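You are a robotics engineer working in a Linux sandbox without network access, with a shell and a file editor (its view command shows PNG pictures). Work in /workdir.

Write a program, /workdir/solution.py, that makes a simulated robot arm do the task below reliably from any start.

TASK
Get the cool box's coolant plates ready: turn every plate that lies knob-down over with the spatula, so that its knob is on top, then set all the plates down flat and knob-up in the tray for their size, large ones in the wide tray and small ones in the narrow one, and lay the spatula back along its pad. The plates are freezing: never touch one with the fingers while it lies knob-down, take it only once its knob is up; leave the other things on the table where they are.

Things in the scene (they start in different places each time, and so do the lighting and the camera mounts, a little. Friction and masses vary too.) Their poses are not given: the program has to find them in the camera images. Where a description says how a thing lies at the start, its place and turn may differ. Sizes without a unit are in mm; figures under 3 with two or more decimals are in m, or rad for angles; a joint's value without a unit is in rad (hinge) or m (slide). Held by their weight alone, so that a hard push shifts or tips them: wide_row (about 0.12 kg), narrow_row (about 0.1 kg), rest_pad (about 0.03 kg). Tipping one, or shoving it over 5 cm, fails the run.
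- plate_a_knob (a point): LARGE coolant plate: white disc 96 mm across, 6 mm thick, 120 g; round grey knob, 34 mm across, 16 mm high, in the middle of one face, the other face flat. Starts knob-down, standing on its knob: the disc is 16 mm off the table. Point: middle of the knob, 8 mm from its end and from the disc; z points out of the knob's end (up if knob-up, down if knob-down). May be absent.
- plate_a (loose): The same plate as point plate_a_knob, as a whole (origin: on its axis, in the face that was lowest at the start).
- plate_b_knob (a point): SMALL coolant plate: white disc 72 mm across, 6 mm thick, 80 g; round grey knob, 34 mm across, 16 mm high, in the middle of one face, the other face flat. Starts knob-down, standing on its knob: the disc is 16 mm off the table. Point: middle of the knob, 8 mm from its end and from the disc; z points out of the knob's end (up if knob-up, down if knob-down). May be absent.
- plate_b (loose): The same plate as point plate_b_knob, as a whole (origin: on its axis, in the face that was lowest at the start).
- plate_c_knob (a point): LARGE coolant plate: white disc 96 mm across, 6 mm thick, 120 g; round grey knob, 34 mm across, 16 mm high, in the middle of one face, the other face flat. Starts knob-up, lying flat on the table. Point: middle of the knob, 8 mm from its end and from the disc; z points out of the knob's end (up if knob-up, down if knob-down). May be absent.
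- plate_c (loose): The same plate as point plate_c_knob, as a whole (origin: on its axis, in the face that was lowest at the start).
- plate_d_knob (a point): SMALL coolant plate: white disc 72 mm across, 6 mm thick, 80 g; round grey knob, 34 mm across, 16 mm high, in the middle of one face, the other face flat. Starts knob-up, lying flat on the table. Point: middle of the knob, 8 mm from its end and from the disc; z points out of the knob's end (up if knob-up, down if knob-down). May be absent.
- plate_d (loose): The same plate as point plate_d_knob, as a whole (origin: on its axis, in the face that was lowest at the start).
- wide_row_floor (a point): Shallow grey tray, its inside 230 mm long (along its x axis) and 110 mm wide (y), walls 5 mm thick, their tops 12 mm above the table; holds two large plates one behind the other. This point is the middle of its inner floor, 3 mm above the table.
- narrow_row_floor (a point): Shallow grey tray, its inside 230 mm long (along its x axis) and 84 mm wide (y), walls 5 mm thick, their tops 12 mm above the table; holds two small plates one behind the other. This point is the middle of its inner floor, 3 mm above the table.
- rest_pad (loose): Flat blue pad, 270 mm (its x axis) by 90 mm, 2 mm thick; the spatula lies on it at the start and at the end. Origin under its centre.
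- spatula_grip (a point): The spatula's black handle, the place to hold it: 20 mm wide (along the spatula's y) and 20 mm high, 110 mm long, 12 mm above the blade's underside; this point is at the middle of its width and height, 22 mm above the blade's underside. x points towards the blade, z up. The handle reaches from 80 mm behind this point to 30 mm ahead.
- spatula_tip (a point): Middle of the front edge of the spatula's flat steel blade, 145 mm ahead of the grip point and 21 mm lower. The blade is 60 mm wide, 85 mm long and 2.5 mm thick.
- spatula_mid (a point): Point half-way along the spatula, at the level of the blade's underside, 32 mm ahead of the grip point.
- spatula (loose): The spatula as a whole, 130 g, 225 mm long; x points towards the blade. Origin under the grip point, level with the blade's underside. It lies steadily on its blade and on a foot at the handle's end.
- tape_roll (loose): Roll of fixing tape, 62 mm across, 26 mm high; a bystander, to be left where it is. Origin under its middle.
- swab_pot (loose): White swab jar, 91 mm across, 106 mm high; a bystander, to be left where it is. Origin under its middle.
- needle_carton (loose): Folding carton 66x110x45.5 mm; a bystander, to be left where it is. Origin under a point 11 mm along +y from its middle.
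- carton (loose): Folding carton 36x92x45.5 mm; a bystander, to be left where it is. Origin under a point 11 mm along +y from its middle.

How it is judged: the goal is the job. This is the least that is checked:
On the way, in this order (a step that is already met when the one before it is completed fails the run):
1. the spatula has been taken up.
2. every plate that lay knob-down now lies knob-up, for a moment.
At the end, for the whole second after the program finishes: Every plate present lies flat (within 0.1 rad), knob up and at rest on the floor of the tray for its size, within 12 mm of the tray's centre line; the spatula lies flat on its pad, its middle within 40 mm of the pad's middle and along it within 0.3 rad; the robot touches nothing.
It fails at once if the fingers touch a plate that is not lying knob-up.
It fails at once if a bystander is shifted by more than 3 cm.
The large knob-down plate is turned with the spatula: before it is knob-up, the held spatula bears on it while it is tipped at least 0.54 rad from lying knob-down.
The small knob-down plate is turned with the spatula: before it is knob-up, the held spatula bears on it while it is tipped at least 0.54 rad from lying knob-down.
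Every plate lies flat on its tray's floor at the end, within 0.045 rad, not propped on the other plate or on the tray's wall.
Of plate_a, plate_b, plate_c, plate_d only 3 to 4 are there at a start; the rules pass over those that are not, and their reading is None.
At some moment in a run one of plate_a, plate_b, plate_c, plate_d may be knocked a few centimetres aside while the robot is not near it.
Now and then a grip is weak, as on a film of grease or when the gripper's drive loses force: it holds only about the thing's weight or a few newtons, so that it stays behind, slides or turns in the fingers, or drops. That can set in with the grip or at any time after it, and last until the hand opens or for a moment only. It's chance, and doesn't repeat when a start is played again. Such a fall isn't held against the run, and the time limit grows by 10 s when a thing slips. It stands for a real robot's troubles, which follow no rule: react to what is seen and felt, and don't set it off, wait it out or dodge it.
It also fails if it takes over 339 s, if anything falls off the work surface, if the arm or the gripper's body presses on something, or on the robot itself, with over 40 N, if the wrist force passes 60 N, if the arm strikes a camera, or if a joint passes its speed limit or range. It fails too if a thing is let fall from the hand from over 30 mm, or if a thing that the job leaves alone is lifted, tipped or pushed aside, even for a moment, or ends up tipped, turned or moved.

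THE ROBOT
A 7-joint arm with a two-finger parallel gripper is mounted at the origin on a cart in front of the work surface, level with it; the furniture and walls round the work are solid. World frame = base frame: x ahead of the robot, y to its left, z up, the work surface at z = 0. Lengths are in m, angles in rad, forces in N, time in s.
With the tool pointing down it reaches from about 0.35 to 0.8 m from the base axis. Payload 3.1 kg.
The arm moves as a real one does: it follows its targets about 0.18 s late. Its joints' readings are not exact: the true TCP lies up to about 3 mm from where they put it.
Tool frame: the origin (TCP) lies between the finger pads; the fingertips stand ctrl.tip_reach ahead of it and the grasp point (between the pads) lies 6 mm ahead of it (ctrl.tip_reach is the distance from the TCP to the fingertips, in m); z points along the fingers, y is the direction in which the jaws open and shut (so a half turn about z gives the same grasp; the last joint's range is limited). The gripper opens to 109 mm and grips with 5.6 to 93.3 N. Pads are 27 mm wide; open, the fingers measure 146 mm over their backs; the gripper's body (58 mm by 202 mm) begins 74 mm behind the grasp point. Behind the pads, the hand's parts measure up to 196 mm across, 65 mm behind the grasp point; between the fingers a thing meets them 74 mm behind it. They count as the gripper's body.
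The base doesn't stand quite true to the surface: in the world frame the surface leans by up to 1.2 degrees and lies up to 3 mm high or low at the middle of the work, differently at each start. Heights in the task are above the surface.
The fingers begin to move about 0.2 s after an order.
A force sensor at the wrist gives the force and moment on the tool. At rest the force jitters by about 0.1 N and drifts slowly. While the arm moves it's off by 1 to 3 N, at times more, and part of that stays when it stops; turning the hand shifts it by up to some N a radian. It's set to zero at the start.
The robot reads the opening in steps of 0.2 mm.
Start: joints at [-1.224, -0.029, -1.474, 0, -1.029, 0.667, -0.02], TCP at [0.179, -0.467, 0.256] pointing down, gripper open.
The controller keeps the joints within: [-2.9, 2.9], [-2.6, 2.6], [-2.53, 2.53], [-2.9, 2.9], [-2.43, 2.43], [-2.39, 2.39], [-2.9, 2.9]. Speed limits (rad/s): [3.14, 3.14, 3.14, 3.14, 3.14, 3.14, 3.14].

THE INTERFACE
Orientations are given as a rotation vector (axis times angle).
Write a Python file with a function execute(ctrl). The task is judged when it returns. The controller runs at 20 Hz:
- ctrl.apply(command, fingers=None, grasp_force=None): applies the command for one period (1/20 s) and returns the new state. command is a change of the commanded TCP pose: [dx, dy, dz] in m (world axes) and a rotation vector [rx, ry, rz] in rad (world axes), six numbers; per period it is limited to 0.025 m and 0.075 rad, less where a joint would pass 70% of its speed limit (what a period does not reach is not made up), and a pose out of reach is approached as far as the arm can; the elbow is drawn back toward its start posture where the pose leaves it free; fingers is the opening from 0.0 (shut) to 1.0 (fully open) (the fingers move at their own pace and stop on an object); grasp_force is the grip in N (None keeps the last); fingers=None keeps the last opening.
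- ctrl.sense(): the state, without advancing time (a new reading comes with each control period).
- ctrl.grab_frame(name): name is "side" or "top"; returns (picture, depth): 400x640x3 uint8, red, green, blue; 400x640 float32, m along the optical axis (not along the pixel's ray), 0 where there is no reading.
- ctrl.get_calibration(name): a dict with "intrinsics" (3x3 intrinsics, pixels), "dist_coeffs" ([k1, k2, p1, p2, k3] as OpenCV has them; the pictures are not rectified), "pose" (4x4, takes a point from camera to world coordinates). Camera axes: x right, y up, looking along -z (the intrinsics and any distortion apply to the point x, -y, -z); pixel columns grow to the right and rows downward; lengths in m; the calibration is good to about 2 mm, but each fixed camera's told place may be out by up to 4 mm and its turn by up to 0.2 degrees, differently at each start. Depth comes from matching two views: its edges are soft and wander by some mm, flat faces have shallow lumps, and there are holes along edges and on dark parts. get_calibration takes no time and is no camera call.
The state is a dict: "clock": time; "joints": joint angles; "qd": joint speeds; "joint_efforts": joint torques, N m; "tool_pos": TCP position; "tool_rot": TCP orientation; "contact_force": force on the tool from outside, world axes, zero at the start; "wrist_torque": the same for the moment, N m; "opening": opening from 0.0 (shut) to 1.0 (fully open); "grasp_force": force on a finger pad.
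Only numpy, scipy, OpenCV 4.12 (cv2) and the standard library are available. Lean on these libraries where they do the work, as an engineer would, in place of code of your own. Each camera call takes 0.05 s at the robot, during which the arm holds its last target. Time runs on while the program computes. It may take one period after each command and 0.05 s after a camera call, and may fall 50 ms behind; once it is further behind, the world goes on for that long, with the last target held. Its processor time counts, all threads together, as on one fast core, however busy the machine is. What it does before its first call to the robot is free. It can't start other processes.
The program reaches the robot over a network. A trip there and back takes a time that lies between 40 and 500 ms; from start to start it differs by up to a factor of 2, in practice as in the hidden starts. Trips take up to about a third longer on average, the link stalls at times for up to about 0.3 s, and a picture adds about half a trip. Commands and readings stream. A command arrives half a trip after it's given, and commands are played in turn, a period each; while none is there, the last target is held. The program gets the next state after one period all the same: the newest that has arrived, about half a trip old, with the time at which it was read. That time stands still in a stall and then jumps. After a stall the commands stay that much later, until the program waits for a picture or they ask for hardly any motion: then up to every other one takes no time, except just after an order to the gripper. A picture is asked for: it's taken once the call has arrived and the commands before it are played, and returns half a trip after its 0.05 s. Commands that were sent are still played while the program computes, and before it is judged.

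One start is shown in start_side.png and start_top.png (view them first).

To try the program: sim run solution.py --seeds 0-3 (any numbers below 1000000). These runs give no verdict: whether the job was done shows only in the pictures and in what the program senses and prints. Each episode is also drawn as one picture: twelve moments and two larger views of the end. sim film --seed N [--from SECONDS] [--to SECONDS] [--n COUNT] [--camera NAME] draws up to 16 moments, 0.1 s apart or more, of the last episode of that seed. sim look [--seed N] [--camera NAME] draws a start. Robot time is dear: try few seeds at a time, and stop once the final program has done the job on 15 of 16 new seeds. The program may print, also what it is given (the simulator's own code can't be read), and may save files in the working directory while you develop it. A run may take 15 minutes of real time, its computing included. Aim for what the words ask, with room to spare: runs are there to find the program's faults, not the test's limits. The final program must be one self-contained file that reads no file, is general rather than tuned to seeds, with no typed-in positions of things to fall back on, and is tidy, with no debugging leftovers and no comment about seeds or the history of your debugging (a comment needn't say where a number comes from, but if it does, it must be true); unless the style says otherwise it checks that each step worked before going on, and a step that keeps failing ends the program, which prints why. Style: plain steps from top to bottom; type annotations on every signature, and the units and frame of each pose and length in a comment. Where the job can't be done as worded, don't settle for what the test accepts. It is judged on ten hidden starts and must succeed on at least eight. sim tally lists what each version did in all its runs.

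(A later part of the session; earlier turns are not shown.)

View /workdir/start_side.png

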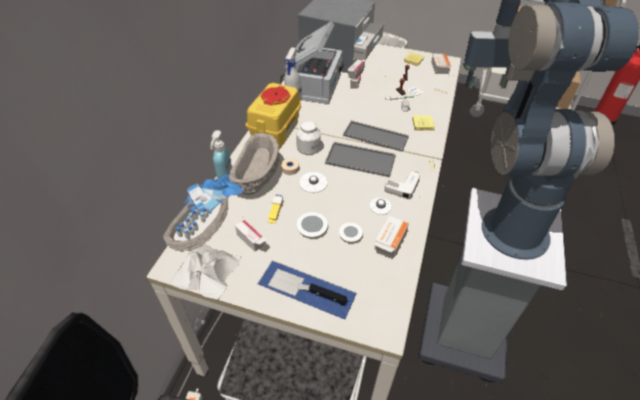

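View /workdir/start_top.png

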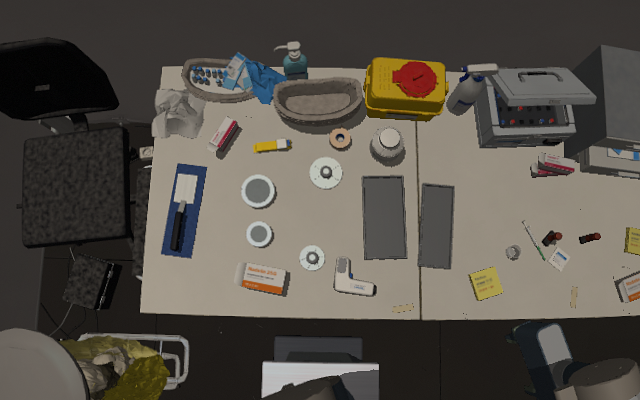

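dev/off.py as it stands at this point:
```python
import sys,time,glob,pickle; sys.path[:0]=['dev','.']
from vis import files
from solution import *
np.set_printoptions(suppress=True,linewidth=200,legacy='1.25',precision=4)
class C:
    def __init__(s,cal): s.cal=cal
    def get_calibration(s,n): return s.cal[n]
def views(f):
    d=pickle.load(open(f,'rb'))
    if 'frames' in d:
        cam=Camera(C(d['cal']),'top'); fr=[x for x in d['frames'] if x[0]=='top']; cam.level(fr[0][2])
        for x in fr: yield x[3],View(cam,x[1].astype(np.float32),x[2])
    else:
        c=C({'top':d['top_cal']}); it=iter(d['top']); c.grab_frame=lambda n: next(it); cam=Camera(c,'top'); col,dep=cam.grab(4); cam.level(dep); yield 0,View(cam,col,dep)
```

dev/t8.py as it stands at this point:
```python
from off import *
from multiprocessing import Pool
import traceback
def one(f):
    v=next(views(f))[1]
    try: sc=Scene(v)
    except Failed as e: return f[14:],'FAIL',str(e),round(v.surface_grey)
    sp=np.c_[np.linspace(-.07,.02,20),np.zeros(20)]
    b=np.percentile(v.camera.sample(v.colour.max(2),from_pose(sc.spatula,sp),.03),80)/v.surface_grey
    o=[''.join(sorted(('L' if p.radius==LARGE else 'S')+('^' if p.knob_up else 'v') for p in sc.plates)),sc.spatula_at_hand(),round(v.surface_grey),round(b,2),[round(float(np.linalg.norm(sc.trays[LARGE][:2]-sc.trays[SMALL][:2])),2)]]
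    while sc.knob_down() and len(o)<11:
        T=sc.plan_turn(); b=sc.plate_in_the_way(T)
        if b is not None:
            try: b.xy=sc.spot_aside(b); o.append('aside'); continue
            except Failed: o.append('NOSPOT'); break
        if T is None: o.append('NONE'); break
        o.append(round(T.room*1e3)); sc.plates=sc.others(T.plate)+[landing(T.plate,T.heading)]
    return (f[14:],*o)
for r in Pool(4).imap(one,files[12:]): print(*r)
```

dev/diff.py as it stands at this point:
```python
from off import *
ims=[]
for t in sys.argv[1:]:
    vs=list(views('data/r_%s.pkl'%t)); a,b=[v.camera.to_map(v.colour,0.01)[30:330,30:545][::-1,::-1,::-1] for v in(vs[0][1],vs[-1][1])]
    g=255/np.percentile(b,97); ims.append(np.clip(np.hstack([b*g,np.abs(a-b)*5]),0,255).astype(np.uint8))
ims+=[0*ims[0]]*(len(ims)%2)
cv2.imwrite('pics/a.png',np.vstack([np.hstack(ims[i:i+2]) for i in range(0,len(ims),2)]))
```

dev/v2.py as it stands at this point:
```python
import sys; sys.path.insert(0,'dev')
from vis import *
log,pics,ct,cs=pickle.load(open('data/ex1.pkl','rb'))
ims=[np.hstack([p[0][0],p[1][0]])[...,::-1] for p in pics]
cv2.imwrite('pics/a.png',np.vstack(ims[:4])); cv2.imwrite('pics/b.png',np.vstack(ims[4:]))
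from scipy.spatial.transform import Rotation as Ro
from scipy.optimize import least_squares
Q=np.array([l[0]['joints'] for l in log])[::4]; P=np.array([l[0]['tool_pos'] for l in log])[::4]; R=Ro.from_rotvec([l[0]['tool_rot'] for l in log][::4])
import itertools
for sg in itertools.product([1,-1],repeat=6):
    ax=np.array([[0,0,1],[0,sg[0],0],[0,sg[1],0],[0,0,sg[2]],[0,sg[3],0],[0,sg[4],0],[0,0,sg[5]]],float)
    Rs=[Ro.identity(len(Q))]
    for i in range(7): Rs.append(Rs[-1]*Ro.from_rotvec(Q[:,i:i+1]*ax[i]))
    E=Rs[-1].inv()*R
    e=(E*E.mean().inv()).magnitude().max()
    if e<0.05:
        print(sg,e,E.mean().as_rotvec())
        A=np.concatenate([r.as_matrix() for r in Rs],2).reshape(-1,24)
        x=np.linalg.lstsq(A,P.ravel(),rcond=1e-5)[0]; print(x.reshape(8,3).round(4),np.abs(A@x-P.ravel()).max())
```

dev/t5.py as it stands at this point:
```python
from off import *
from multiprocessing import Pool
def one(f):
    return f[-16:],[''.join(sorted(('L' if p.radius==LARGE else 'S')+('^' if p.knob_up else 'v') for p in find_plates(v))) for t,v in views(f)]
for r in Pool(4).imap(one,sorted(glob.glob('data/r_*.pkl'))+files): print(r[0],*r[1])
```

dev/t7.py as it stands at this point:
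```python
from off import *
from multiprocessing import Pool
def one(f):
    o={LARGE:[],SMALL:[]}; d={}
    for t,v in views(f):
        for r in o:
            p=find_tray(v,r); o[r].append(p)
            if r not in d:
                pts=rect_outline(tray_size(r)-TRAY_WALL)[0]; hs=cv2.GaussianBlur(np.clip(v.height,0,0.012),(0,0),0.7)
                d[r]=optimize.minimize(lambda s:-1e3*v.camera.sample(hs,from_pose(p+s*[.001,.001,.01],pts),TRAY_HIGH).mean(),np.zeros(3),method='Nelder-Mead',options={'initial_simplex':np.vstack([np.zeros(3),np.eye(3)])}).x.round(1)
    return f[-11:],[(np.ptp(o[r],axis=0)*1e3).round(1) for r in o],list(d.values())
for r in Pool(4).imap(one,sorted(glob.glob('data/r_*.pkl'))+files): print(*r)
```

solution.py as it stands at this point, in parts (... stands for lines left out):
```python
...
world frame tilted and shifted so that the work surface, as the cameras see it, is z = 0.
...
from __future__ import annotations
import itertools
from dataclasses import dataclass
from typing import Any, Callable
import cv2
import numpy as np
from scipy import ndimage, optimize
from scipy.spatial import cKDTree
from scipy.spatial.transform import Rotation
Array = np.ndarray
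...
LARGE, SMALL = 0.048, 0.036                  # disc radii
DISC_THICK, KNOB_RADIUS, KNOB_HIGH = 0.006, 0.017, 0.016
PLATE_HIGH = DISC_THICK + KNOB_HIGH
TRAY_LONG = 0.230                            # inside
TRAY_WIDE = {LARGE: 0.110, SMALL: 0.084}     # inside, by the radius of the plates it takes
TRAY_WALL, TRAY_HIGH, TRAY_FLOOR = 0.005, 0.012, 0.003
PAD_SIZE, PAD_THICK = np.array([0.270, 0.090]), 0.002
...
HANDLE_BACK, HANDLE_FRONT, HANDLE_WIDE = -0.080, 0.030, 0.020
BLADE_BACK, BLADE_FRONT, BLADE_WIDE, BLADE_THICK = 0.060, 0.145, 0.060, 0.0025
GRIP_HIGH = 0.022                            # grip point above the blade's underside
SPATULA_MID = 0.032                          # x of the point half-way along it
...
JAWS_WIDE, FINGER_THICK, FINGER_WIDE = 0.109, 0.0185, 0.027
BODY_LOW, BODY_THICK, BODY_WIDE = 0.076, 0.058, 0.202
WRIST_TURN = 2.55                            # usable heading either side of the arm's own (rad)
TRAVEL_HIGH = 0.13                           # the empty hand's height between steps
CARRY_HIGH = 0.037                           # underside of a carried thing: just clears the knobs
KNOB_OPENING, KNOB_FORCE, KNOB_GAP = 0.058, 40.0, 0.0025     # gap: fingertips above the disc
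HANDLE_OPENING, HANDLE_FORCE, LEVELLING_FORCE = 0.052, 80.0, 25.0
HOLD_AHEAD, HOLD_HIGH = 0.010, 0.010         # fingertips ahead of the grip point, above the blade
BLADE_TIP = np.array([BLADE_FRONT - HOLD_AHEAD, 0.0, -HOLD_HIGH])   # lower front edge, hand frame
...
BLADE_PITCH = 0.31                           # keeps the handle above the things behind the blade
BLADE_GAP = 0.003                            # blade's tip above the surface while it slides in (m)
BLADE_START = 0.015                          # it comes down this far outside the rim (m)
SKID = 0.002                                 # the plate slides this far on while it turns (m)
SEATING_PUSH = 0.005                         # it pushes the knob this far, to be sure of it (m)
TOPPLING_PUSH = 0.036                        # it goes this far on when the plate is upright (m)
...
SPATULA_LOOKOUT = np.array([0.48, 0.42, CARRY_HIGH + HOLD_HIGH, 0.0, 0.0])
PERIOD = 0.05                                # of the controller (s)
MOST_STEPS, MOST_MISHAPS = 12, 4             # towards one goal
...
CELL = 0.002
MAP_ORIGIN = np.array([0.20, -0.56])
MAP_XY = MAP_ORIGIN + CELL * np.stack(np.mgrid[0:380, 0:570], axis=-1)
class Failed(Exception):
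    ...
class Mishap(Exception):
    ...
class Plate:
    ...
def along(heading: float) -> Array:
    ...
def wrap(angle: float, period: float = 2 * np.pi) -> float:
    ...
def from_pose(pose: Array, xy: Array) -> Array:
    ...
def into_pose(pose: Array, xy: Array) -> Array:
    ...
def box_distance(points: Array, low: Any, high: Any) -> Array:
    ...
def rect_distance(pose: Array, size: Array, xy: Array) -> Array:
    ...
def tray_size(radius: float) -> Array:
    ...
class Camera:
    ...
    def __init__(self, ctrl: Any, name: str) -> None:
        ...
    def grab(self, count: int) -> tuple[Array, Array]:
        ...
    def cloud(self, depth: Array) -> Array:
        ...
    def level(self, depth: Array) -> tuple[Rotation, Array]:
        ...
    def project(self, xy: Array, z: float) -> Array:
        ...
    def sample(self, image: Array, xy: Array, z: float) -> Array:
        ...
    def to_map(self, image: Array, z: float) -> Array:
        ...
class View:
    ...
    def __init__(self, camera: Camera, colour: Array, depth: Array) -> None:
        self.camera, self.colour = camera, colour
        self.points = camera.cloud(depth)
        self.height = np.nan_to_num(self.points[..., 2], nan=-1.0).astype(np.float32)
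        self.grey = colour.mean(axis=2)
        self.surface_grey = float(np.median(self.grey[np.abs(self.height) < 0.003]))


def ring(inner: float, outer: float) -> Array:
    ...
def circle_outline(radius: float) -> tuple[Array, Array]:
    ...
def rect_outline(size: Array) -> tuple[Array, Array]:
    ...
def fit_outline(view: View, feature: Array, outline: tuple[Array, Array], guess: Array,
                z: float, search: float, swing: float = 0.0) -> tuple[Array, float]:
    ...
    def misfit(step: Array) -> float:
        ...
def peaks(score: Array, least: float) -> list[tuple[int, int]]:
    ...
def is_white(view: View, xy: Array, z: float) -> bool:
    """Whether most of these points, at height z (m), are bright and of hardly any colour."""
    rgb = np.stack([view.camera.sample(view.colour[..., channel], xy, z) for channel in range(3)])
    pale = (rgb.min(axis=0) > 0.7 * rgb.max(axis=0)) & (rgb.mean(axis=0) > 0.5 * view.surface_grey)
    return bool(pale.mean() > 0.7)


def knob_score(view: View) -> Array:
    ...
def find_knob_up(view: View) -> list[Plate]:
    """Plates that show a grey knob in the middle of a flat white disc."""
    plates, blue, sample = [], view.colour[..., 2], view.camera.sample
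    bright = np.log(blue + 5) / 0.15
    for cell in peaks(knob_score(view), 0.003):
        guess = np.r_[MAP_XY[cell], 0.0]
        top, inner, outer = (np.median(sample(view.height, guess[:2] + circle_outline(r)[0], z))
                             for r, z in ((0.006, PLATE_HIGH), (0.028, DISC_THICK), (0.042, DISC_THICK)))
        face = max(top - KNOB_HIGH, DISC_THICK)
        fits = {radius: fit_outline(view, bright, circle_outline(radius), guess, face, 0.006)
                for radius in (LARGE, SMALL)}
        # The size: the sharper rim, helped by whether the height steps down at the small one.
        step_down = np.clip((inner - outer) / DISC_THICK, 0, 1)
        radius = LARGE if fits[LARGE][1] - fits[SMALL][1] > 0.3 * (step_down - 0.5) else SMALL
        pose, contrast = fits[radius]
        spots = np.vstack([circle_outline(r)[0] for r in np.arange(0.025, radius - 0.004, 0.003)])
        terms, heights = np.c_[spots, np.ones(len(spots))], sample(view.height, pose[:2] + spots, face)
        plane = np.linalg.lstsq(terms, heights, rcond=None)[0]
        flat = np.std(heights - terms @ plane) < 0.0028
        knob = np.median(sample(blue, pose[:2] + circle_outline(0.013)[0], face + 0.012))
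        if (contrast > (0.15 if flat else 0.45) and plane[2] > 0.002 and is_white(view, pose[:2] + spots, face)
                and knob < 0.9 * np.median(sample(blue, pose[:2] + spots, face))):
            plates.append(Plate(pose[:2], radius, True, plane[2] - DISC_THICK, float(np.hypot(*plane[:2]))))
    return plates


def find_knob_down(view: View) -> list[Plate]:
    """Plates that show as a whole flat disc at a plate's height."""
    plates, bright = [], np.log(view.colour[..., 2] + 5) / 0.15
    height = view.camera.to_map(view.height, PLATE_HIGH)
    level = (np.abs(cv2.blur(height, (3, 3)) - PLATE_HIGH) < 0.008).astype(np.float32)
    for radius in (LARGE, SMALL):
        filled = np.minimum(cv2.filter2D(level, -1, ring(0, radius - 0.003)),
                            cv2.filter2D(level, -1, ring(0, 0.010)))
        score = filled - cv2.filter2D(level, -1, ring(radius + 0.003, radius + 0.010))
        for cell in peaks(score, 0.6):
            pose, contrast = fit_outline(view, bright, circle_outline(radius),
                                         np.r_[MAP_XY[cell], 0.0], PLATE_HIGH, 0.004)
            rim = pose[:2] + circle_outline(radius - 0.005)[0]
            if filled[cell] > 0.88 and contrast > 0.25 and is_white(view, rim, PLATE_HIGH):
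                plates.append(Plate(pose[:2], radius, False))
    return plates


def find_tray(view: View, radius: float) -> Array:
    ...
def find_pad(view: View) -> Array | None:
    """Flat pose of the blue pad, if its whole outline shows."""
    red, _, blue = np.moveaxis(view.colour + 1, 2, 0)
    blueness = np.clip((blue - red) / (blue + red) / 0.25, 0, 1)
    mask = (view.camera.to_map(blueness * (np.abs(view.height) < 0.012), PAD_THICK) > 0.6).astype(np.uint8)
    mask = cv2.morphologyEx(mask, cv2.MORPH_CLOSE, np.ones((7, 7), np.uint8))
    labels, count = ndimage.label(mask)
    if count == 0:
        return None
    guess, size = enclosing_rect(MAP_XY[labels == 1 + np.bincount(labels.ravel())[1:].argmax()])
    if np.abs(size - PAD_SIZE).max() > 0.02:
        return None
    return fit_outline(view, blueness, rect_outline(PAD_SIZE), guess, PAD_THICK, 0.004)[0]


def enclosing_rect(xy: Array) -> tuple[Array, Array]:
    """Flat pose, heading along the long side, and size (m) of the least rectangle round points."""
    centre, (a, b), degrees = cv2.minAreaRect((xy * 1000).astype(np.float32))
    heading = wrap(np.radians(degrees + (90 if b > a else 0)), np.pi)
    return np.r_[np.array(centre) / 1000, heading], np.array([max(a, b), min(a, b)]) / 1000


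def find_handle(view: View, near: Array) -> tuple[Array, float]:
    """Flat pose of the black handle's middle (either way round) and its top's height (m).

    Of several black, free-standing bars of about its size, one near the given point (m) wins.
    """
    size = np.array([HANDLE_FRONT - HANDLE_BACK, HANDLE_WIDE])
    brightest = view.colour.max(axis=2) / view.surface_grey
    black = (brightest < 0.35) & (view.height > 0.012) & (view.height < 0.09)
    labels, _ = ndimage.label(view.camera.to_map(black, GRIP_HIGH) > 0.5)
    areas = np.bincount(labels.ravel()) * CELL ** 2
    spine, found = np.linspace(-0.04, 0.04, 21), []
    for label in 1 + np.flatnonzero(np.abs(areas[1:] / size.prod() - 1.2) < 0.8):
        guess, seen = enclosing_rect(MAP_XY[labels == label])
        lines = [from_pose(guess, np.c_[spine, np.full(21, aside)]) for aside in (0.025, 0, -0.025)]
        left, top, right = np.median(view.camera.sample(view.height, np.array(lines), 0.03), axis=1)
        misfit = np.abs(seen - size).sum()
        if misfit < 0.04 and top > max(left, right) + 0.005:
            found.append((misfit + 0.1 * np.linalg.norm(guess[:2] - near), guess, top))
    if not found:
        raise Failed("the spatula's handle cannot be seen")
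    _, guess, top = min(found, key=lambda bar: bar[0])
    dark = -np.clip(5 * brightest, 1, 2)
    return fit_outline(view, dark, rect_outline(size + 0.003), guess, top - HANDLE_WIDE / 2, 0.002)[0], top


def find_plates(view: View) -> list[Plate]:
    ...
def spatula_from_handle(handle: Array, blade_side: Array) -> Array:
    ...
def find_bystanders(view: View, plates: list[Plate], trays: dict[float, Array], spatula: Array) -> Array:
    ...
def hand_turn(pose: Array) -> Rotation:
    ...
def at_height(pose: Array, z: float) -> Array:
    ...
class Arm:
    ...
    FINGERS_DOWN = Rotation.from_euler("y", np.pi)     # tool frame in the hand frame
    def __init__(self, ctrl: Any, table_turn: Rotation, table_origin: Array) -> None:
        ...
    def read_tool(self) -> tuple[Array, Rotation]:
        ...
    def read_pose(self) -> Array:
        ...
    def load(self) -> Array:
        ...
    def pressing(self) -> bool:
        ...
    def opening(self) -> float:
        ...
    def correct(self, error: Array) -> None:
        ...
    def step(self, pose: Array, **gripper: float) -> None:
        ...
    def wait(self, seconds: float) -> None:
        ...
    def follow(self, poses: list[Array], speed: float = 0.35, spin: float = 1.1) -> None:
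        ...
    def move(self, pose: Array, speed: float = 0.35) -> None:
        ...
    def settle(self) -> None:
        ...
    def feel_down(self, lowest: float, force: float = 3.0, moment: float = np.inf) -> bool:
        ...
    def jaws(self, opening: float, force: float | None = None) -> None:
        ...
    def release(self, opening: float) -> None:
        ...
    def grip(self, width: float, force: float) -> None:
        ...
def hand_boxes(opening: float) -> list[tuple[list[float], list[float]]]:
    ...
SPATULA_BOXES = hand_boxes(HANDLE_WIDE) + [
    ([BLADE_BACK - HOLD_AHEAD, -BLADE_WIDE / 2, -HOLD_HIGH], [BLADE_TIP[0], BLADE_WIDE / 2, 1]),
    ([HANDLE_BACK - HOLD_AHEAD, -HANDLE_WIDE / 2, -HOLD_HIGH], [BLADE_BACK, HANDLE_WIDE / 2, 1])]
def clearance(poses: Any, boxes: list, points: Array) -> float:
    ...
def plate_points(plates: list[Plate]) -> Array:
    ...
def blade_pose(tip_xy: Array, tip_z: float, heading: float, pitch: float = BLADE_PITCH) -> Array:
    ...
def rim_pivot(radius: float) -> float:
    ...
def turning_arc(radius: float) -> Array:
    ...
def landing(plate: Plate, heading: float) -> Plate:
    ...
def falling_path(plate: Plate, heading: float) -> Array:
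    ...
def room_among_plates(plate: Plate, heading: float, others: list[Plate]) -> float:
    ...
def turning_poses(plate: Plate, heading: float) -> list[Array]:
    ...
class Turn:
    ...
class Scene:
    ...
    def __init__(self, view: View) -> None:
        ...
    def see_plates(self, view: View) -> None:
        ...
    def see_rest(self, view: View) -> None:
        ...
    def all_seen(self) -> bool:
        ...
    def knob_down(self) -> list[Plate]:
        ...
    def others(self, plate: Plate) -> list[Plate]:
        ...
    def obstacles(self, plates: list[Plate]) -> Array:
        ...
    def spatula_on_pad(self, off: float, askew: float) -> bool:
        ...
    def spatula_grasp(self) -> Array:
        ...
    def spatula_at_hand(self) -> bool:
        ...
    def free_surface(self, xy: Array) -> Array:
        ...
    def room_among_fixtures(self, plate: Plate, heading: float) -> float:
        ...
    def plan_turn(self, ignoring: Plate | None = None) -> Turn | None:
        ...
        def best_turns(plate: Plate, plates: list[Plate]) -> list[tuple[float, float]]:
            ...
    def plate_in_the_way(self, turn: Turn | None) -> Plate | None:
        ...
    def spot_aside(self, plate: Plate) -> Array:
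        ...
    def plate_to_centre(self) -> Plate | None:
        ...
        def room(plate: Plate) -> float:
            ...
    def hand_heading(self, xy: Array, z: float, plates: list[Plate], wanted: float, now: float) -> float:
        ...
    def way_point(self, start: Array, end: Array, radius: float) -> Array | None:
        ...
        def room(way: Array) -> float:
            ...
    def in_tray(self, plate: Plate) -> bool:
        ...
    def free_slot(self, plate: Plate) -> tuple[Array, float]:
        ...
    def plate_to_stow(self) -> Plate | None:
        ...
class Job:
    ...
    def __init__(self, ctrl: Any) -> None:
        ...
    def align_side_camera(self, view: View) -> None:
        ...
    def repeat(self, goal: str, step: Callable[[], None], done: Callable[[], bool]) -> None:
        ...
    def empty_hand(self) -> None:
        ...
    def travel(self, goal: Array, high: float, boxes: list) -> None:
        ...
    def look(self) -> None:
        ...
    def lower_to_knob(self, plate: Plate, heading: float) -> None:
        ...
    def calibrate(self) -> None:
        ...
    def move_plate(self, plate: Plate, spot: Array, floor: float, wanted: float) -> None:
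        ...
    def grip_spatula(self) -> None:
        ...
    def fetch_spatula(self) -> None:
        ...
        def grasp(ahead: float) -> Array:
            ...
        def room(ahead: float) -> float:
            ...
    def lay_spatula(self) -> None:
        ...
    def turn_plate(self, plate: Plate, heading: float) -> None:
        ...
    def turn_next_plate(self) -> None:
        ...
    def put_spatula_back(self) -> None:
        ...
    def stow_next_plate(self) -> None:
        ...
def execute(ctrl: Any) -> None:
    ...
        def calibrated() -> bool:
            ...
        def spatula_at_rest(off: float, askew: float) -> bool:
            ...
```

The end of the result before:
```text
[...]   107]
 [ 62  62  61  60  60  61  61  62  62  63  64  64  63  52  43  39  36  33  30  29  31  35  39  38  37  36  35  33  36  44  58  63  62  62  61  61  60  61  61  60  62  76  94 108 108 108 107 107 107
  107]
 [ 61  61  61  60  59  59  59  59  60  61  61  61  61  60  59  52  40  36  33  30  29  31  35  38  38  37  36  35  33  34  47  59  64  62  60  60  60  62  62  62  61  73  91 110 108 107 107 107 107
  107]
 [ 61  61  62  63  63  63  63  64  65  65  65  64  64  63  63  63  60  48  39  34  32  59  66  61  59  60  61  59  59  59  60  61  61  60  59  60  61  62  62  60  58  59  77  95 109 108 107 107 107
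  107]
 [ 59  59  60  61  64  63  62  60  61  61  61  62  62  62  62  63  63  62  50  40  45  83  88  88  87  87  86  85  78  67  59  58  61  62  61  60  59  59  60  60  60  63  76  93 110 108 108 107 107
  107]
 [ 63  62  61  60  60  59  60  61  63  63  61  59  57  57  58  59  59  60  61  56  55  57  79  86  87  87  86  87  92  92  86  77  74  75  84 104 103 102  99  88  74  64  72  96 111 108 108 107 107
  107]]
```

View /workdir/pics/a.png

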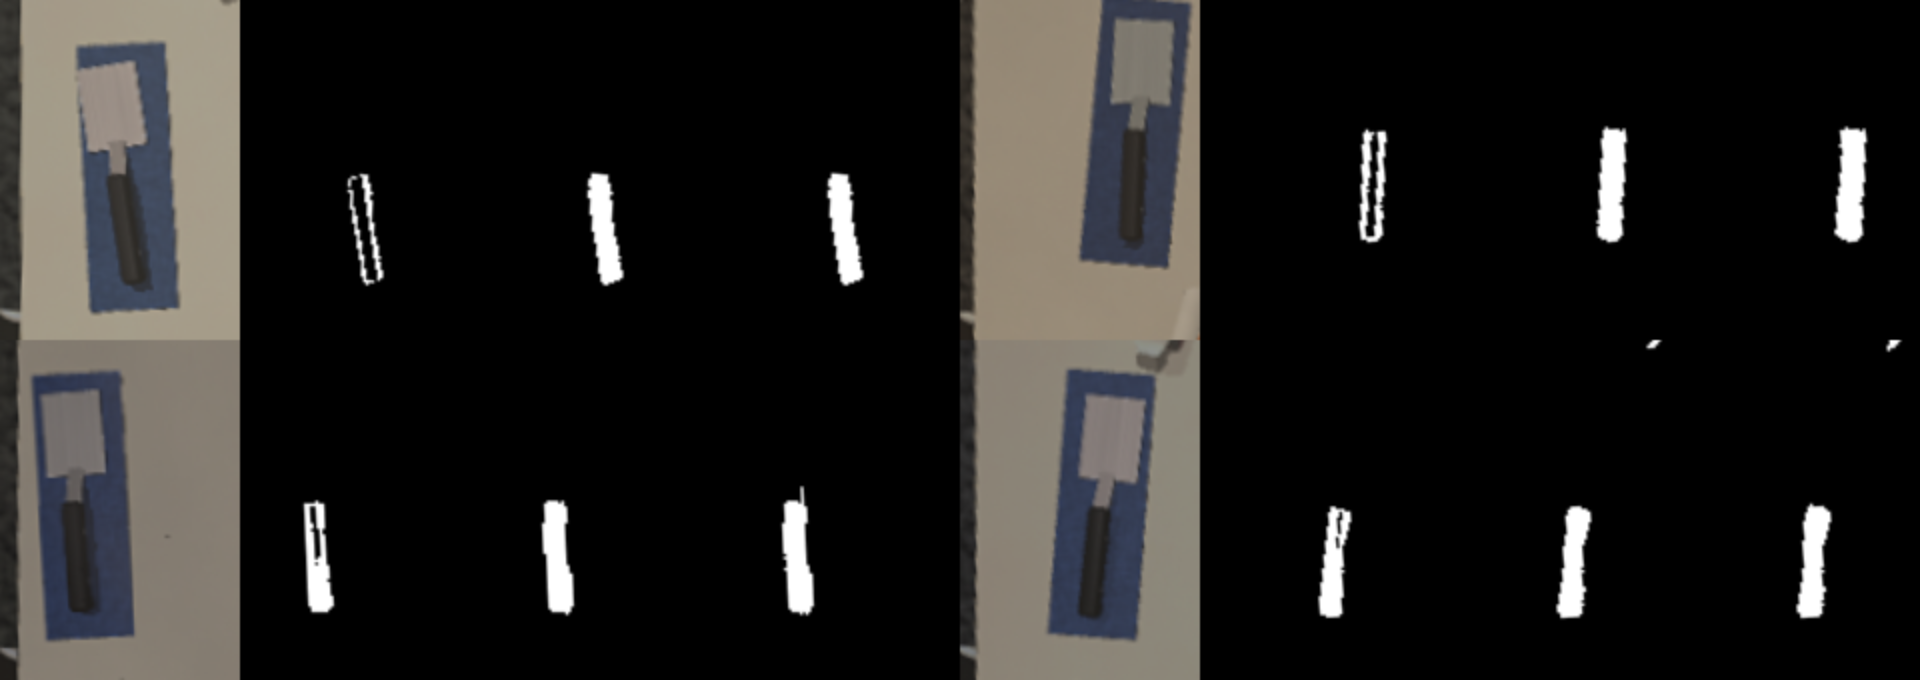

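```bash
cd /workdir; python3 - <<'E'
s=open('solution.py').read()
def rep(a,b):
    global s
    assert s.count(a)==1,(s.count(a),a); s=s.replace(a,b)
a=s.index("    black = (brightest < 0.35)"); b=s.index("    if not found:\n")
s=s[:a]+'''    raised = (view.height > 0.012) & (view.height < 0.09)
    spine, found = np.linspace(-0.04, 0.04, 21), []
    for black in (0.35, 0.45, 0.55, 0.65):       # how dark it looks depends on the sheen on it
        labels, _ = ndimage.label(view.camera.to_map(raised & (brightest < black), GRIP_HIGH) > 0.5)
        areas = np.bincount(labels.ravel()) * CELL ** 2
        for label in 1 + np.flatnonzero(np.abs(areas[1:] / size.prod() - 1.3) < 0.7):
            guess, seen = enclosing_rect(MAP_XY[labels == label])
            lines = [from_pose(guess, np.c_[spine, np.full(21, aside)]) for aside in (0.025, 0, -0.025)]
            left, top, right = np.median(view.camera.sample(view.height, np.array(lines), 0.03), axis=1)
            misfit = np.abs(seen - size).sum()
            if misfit < 0.04 and top > max(left, right) + 0.005:
                found.append((misfit + 0.2 * np.linalg.norm(guess[:2] - near), guess, top))
'''+s[b:]
rep("""    dark = -np.clip(5 * brightest, 1, 2)
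    return fit_outline(view, dark, rect_outline(size + 0.003), guess, top - HANDLE_WIDE / 2, 0.002)[0], top
""","""    dark = -np.clip(3 * brightest, 1, 2) - view.blueness
    pose, _ = fit_outline(view, dark, rect_outline(size + 0.003), guess, top - HANDLE_WIDE / 2, 0.002, 0.04)
    return pose, top
""")
rep("""    red, _, blue = np.moveaxis(view.colour + 1, 2, 0)
    blueness = np.clip((blue - red) / (blue + red) / 0.25, 0, 1)
    mask = (view.camera.to_map(blueness * (np.abs(view.height) < 0.012), PAD_THICK) > 0.6).astype(np.uint8)
""","""    mask = (view.camera.to_map(view.blueness * (np.abs(view.height) < 0.012), PAD_THICK) > 0.6).astype(np.uint8)
""")
rep("fit_outline(view, blueness,","fit_outline(view, view.blueness,")
rep("""        self.surface_grey =""","""        red, _, blue = np.moveaxis(colour + 1, 2, 0)
        self.blueness = np.clip((blue - red) / (blue + red) / 0.25, 0, 1)
        self.surface_grey =""")
open('solution.py','w').write(s)
E
cat > dev/t9.py <<'E'
from off import *
from multiprocessing import Pool
def one(f):
    v=next(views(f))[1]; sc=Scene(v); im=np.ascontiguousarray(v.camera.to_map(v.colour,0.015)[...,::-1]*1.3).clip(0,255).astype(np.uint8)
    px=lambda xy: (((xy-MAP_ORIGIN)/CELL)[...,::-1]*8).astype(np.int32)
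    def poly(p,c): cv2.polylines(im,[px(p)],True,c,1,cv2.LINE_AA,3)
    box=lambda s: np.array([[1,1],[1,-1],[-1,-1],[-1,1]])*s/2
    for p in sc.plates: poly(p.xy+circle_outline(p.radius)[0],(0,200,0) if p.knob_up else (0,0,255))
    for r,t in sc.trays.items(): poly(from_pose(t,box(tray_size(r))),(0,255,255) if r==LARGE else (255,0,255))
    poly(from_pose(sc.spatula,box(np.array([.085,.06]))+[.1025,0]),(0,0,255))
    bright=np.log(v.colour[...,2]+5)/.15
    c=[round(fit_outline(v,bright,circle_outline(p.radius),np.r_[p.xy,0],PLATE_HIGH if not p.knob_up else .006,0)[1],2) for p in sc.plates]
    r,_,b=[np.median(v.camera.sample(v.colour[...,k],from_pose(sc.pad,rect_outline(PAD_SIZE-.012)[0]),.002)) for k in range(3)]
    R=v.colour[...,0][abs(v.height)<.003]; B=v.colour[...,2][abs(v.height)<.003]
    return im[70:290,70:540][::-1,::-1],(min(c),(b-r)/(b+r),np.median((B-R)/(B+R)),sc.handle_top,min(a for a,p in zip(c,sc.plates) if not p.knob_up))
R=Pool(4).map(one,files[12:]+files[:1]); A=np.array([r[1] for r in R]); print(A.min(0),np.median(A,0),A.max(0))
I=[r[0] for r in R]+[0*R[0][0]]*2
cv2.imwrite('pics/a.png',np.vstack([np.hstack(I[i:i+4]) for i in range(0,24,4)])); cv2.imwrite('pics/b.png',np.vstack([np.hstack(I[i:i+4]) for i in range(24,44,4)]))
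def two(f):
    vs=list(views(f)); sc=Scene(vs[0][1]); o=[]
    for t,v in vs:
        try: h,top=find_handle(v,sc.pad[:2]); o.append('%.0f,%.0f,h%.0f'%(*(h[:2]*1e3),top*1e3))
        except Failed: o.append('-')
    return o
for o in Pool(4).map(two,['data/r_%s.pkl'%t for t in('533_350','548_385','516_380','500_439')]): print(*o)
E
OMP_NUM_THREADS=1 python3 dev/t9.py
```

View /workdir/pics/a.png

View /workdir/pics/b.png

```text
[0.22   0.1593    nan 0.0324 0.36  ] [0.715  0.3382    nan 0.0339 0.8   ] [0.92   0.3789    nan 0.0347 0.95  ]
488,370,h33 488,370,h33 - 540,15,h32 480,362,h34 - - - 480,362,h33 480,362,h33 480,362,h34 480,362,h33 480,362,h32 479,362,h33 480,362,h33
497,390,h34 497,390,h34 - 464,389,h33 492,383,h33 - - - 490,383,h34 490,383,h34 490,383,h34 490,383,h34 490,383,h33 490,383,h34 490,383,h33 490,383,h33
453,388,h35 453,388,h34 - 437,140,h36 437,140,h37 461,388,h34 461,388,h34 461,388,h33 461,388,h34 461,387,h34 461,388,h34
441,444,h34 441,444,h33 - 445,445,h34 445,445,h33 - - -
/workdir/dev/t9.py:15: RuntimeWarning: invalid value encountered in divide
  return im[70:290,70:540][::-1,::-1],(min(c),(b-r)/(b+r),np.median((B-R)/(B+R)),sc.handle_top,min(a for a,p in zip(c,sc.plates) if not p.knob_up))
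/workdir/dev/t9.py:15: RuntimeWarning: invalid value encountered in divide
  return im[70:290,70:540][::-1,::-1],(min(c),(b-r)/(b+r),np.median((B-R)/(B+R)),sc.handle_top,min(a for a,p in zip(c,sc.plates) if not p.knob_up))
/workdir/dev/t9.py:15: RuntimeWarning: invalid value encountered in divide
  return im[70:290,70:540][::-1,::-1],(min(c),(b-r)/(b+r),np.median((B-R)/(B+R)),sc.handle_top,min(a for a,p in zip(c,sc.plates) if not p.knob_up))
/workdir/dev/t9.py:15: RuntimeWarning: invalid value encountered in divide
  return im[70:290,70:540][::-1,::-1],(min(c),(b-r)/(b+r),np.median((B-R)/(B+R)),sc.handle_top,min(a for a,p in zip(c,sc.plates) if not p.knob_up))
```

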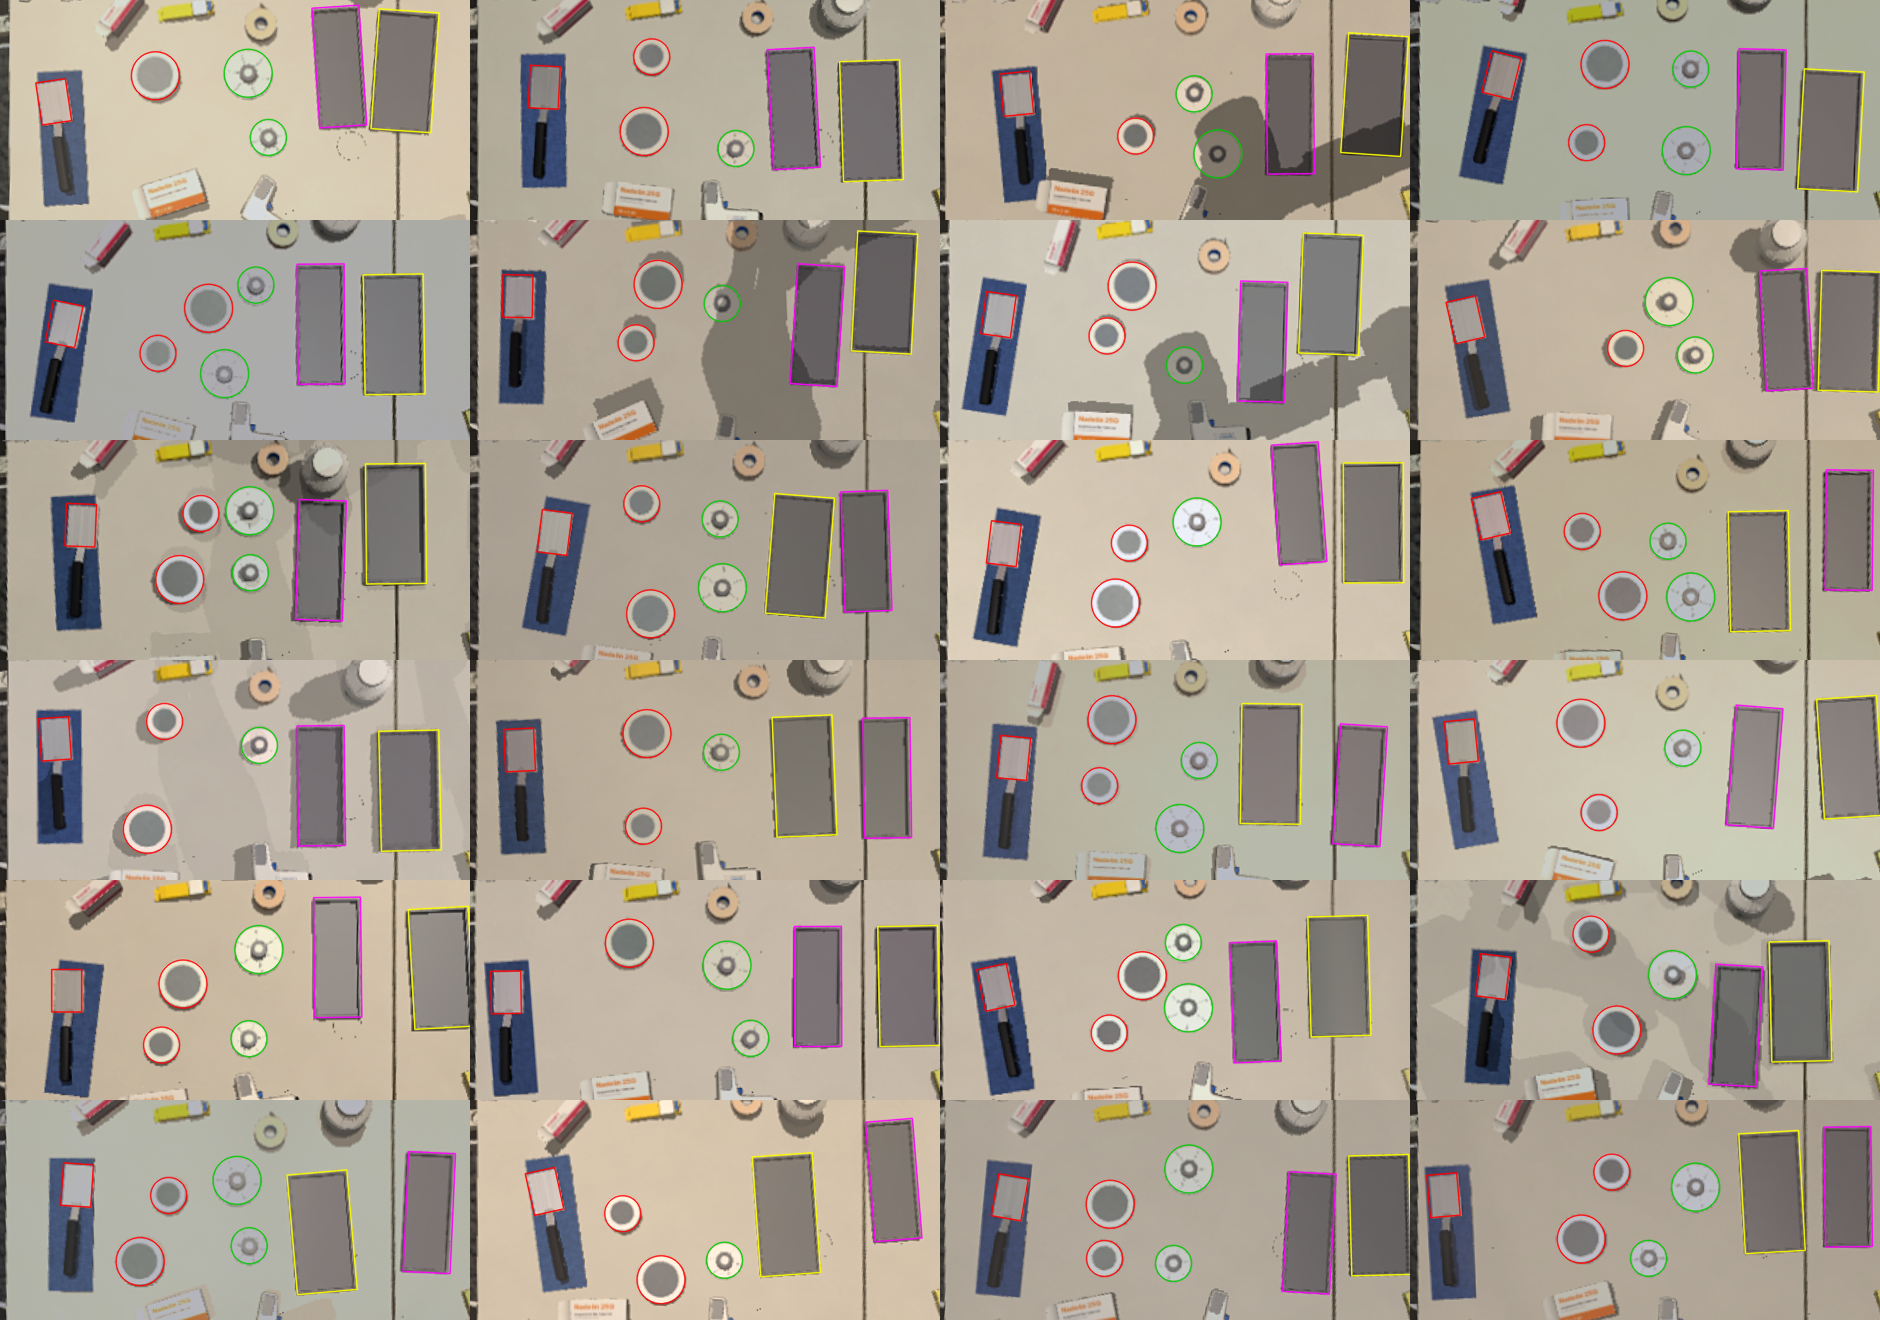

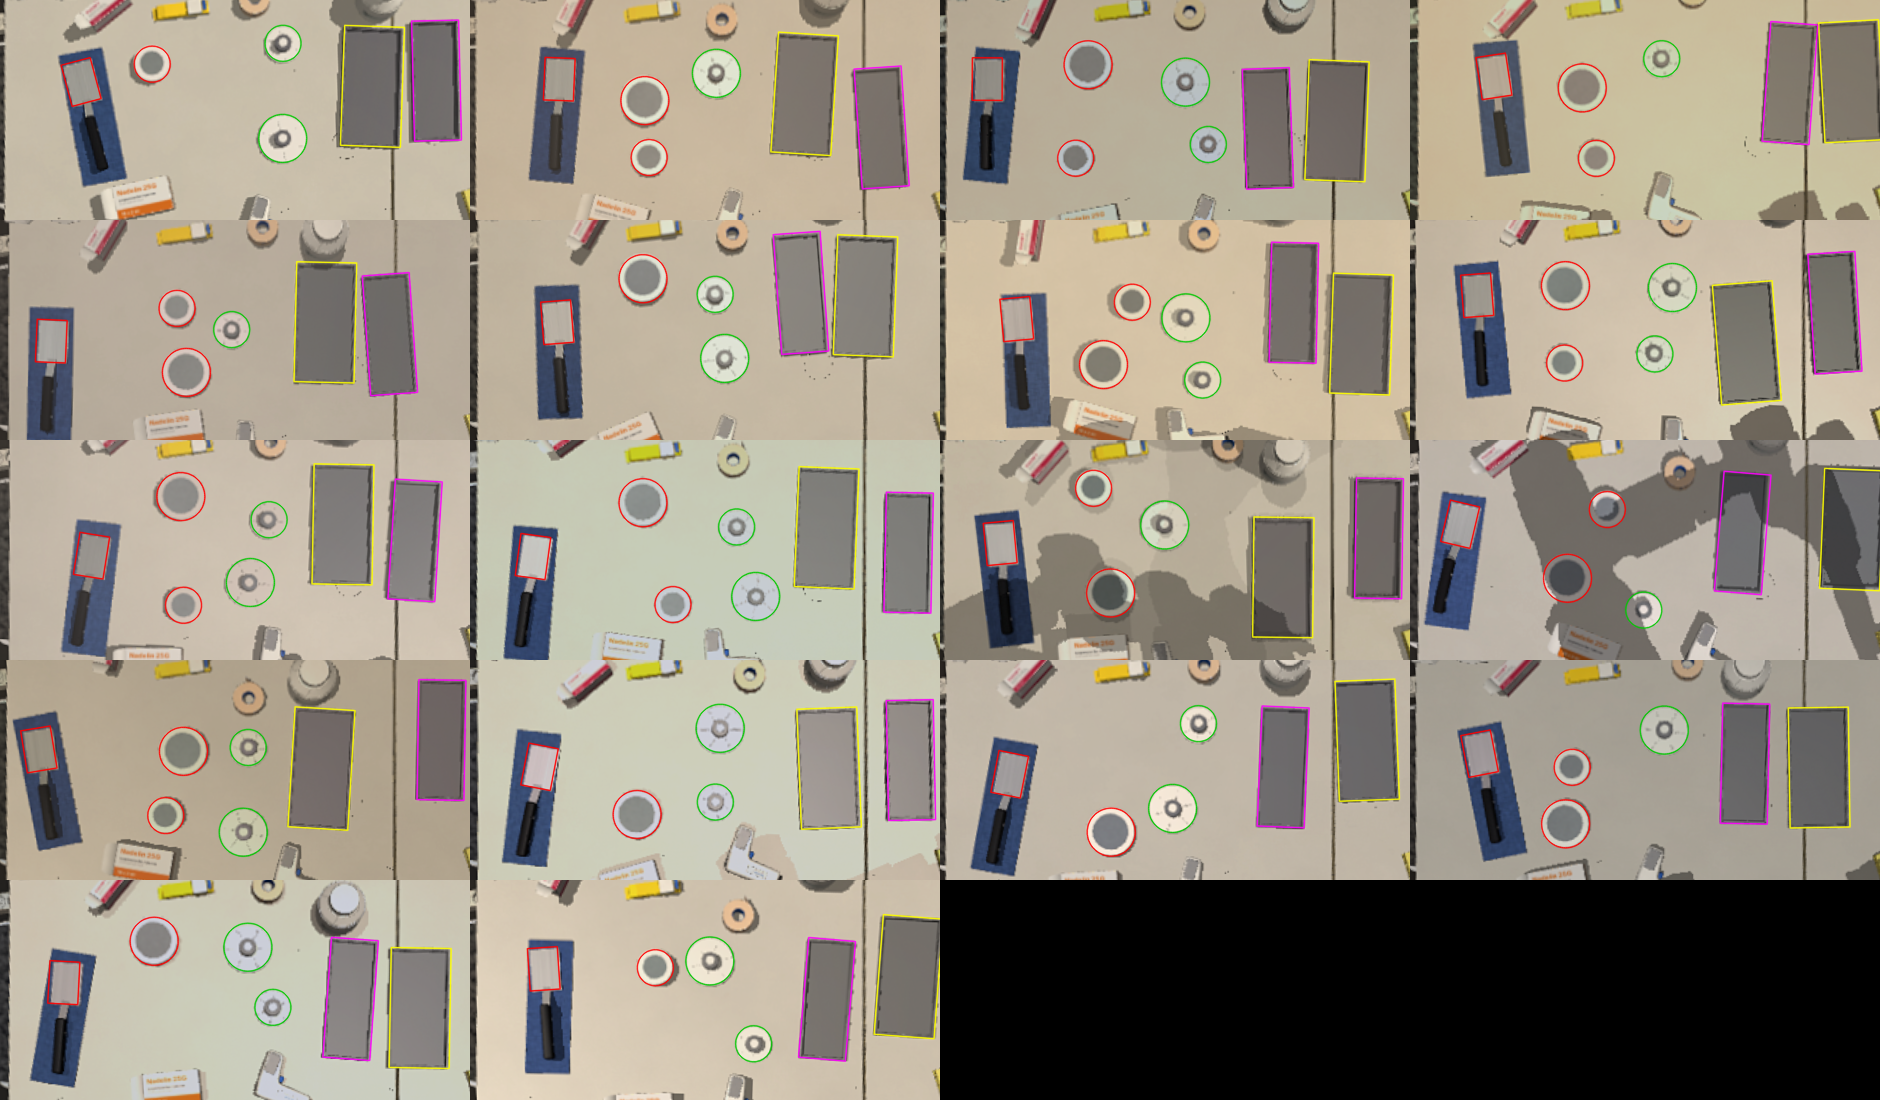

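```bash
cd /workdir; python3 - <<'E'
s=open('solution.py').read()
def rep(a,b):
    global s
    assert s.count(a)==1,(s.count(a),a); s=s.replace(a,b)
a=s.index("    mask = (view.camera.to_map(view.blueness"); b=s.index("def enclosing_rect")
s=s[:a]+'''    blue = view.camera.to_map(view.blueness * (np.abs(view.height) < 0.012), PAD_THICK)
    for least in (0.6, 0.4, 0.25):               # how blue it looks depends on the light
        mask = cv2.morphologyEx(np.uint8(blue > least), cv2.MORPH_CLOSE, np.ones((7, 7), np.uint8))
        labels, _ = ndimage.label(mask)
        for label in 1 + np.flatnonzero(np.bincount(labels.ravel())[1:] * CELL ** 2 > 0.4 * PAD_SIZE.prod()):
            guess, size = enclosing_rect(MAP_XY[labels == label])
            if np.abs(size - PAD_SIZE).max() < 0.015:
                return fit_outline(view, view.blueness, rect_outline(PAD_SIZE), guess, PAD_THICK, 0.004)[0]
    return None


'''+s[b:]
rep("> 0.7 * rgb.max(axis=0)) & (rgb.mean(axis=0) > 0.5 * view","> 0.6 * rgb.max(axis=0)) & (rgb.mean(axis=0) > 0.3 * view")
rep("contrast > (0.15 if flat else 0.45)","contrast > (0.1 if flat else 0.45)")
rep("filled[cell] > 0.88 and contrast > 0.25","filled[cell] > 0.88 and contrast > 0.15")
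open('solution.py','w').write(s)
E
export OMP_NUM_THREADS=1; python3 dev/t5.py | awk '{printf "%s", $1; for(i=2;i<=NF;i++) printf " %d", length($i)/2; printf "%s", (NF>2?"\n":"; ")}'; echo; python3 dev/t8.py | cut -d' ' -f2-3 | sort | uniq -c; sed -i "s/sorted(glob.glob('data\/r_\*.pkl'))+files/files[12:]/; s/\[(np.ptp(o\[r\],axis=0)\*1e3).round(1) for r in o\],//" dev/t7.py; python3 dev/t7.py | sed 's/array//g' | paste - -
```

```text
ta/r_492_408.pkl 3 3 3 3 3 3 3 3 3 3 3 3 3 3
ta/r_500_439.pkl 4 4 4 4 4 4 4 4
ta/r_514_358.pkl 4 4 4 4 4
ta/r_516_380.pkl 3 3 3 4 4 3 3 3 3 3 3
ta/r_516_435.pkl 3 3 3 3 3 3 3 3 3 3
ta/r_522_424.pkl 3 3 3 3 3 3 3 3 3 3
ta/r_524_382.pkl 4 4 4 4 4
ta/r_526_364.pkl 3 3 3 3
ta/r_533_350.pkl 3 3 3 3 3 3 3 3 3 3 3 3 3 3 3
ta/r_547_341.pkl 3 3 3 3 3 3 3 3 3 3
ta/r_547_361.pkl 3 3 3 3 3 3 3 3 3 3 3 3 3 3
ta/r_548_385.pkl 4 4 4 4 4 4 4 4 4 4 4 4 4 4 4 4
ta/r_553_337.pkl 4 4 4 4 4 4 4
ta/r_567_376.pkl 4 4 4 4 4
ta/r_568_372.pkl 3 3 3 3 3 3 3 3 3
ata/g0_47265.pkl 3; ata/g1_47466.pkl 4; ata/g2_47647.pkl 4; ata/g3_48015.pkl 3; ata/g4_76762.pkl 4; ata/g5_76963.pkl 4; ata/g6_77873.pkl 4; ata/g7_77975.pkl 4; ata/g8_88869.pkl 3; ata/g9_89042.pkl 3; ta/g10_89276.pkl 3; ta/g11_89712.pkl 4; ta/g29_66550.pkl 3; ta/g30_76872.pkl 3; ta/g31_76930.pkl 3; ta/g32_77469.pkl 4; ta/g33_79657.pkl 4; ta/g34_87484.pkl 3; ta/g35_88405.pkl 3; ta/g36_89255.pkl 3; ta/g37_92932.pkl 4; ta/g38_98502.pkl 4; data/g39_470.pkl 3; ata/g40_1421.pkl 4; ata/g41_4952.pkl 3; ata/g42_9524.pkl 3; ta/g43_12560.pkl 4; ta/g44_13366.pkl 3; ta/g45_15861.pkl 4; ta/g46_20529.pkl 3; ta/g47_24222.pkl 4; ta/g48_27495.pkl 3; ta/g49_29462.pkl 4; ta/g50_31418.pkl 3; ta/g51_35532.pkl 4; ta/g52_39030.pkl 4; ta/g53_41269.pkl 3; ta/g54_42630.pkl 3; ta/g55_46334.pkl 4; ta/g56_50346.pkl 3; ta/g57_51685.pkl 3; ta/g58_53754.pkl 3; ta/g59_56783.pkl 4; ta/g60_61287.pkl 4; ta/g61_63268.pkl 4; ta/g62_64361.pkl 4; ta/g63_69779.pkl 3; ta/g64_73306.pkl 3; ta/g65_74986.pkl 4; ta/g66_78081.pkl 3; ta/g67_80545.pkl 3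; ta/g68_83073.pkl 3; ta/g69_85494.pkl 3; 
      6 L^LvS^ True
     17 L^LvS^Sv True
      5 L^LvSv True
      3 L^S^Sv True
     10 LvS^Sv True
9_66550.pkl [([-1.4,  0.8,  0.4]), ([-1.6, -0.3, -0.4])]	0_76872.pkl [([-1.3,  0.4,  0.2]), ([-1.4,  1.1, -0. ])]
1_76930.pkl [([-3.9, -0.7,  2.5]), ([-3.7,  0.9, -2.7])]	2_77469.pkl [([-1.2,  1.9, -0.9]), ([-2. ,  1.4,  0.6])]
3_79657.pkl [([-1.1,  0.9, -0.1]), ([-1.7,  1.2,  0.5])]	4_87484.pkl [([-0.9, -1.5,  0.2]), ([-1. , -1.2,  0.7])]
5_88405.pkl [([-1.8,  0.7, -0.9]), ([-3. , -0.6, -0.1])]	6_89255.pkl [([0.7, 1. , 0. ]), ([0.1, 1.4, 0.1])]
7_92932.pkl [([-1.4,  0.8,  1.8]), ([-1.8,  1. , -1.3])]	8_98502.pkl [([-1.1, -0. , -1. ]), ([-1.9,  1.2, -0.7])]
g39_470.pkl [([0.6, 1. , 0.6]), ([1. , 0.4, 0.2])]	40_1421.pkl [([-0.8,  1.2, -1. ]), ([-1.6,  3.3,  0.3])]
41_4952.pkl [([ 0.5,  0.8, -0.4]), ([-1. ,  0.9,  1. ])]	42_9524.pkl [([0.3, 0.4, 1.1]), ([0.7, 2.5, 0.5])]
3_12560.pkl [([-1.9,  1.8,  0.2]), ([-3.7,  1.6, -0.7])]	4_13366.pkl [([-1.5,  1.2,  0.6]), ([-0.8,  1.2, -0.6])]
5_15861.pkl [([-2. ,  2.1,  0.1]), ([-0.6,  1.5, -1.4])]	6_20529.pkl [([0.3, 2.1, 0.5]), ([-0.7,  1. , -0.5])]
7_24222.pkl [([ 0.2,  0.5, -0.2]), ([-0.7,  0.1,  0.1])]	8_27495.pkl [([-1.3,  1.8,  1. ]), ([-0.4, -0.1, -0. ])]
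9_29462.pkl [([-0.1,  0.7, -0.4]), ([-0.7,  2.5, -1.2])]	0_31418.pkl [([-0.5, -0.7, -0.4]), ([-1.2,  0.5, -0.6])]
1_35532.pkl [([1.5, 2. , 2.1]), ([-0.9,  0.6, -0.2])]	2_39030.pkl [([-1.3,  1. ,  0.2]), ([0.1, 0.1, 0.5])]
3_41269.pkl [([-2.3,  1.1, -0.1]), ([-1.1,  0.6,  0. ])]	4_42630.pkl [([-1.4,  1.2,  0.7]), ([-0.7,  1.2, -0. ])]
5_46334.pkl [([-0.7,  0.5, -0.8]), ([-0.6,  1. ,  0.3])]	6_50346.pkl [([-0.2,  0.7, -1.2]), ([-1.4,  1.5, -1.1])]
7_51685.pkl [([0.1, 0. , 1. ]), ([-1.4,  1.1, -0.4])]	8_53754.pkl [([-2.3,  1.9, -0.3]), ([-1.6,  3. ,  0.9])]
9_56783.pkl [([-1.5,  2.1, -1.2]), ([ 0.8,  0.2, -0.7])]	0_61287.pkl [([-0.5,  1.6,  0.8]), ([0.3, 1.8, 0.4])]
1_63268.pkl [([0.3, 1. , 0.7]), ([-1.5,  1. ,  0.6])]	2_64361.pkl [([-0.4,  0.2,  1. ]), ([-2.7,  0.6,  1.8])]
3_69779.pkl [([-2. ,  1.1, -0.2]), ([-0.9,  0.4, -0.3])]	4_73306.pkl [([ 2.8, -2.9,  0.3]), ([1.9, 4.1, 1.8])]
5_74986.pkl [([-0.5,  0.7,  0.3]), ([ 0.3,  0.6, -0.4])]	6_78081.pkl [([-1.1,  1.4, -0. ]), ([ 0.9,  1.5, -0.7])]
7_80545.pkl [([-0.4, -0.2,  0.1]), ([-1.5, -0.6, -0.2])]	8_83073.pkl [([-1.2,  0.8, -0.4]), ([ 1.2,  0.9, -1.2])]
9_85494.pkl [([ 0. ,  1. , -0.1]), ([-0.8,  0.8,  0.9])]
```

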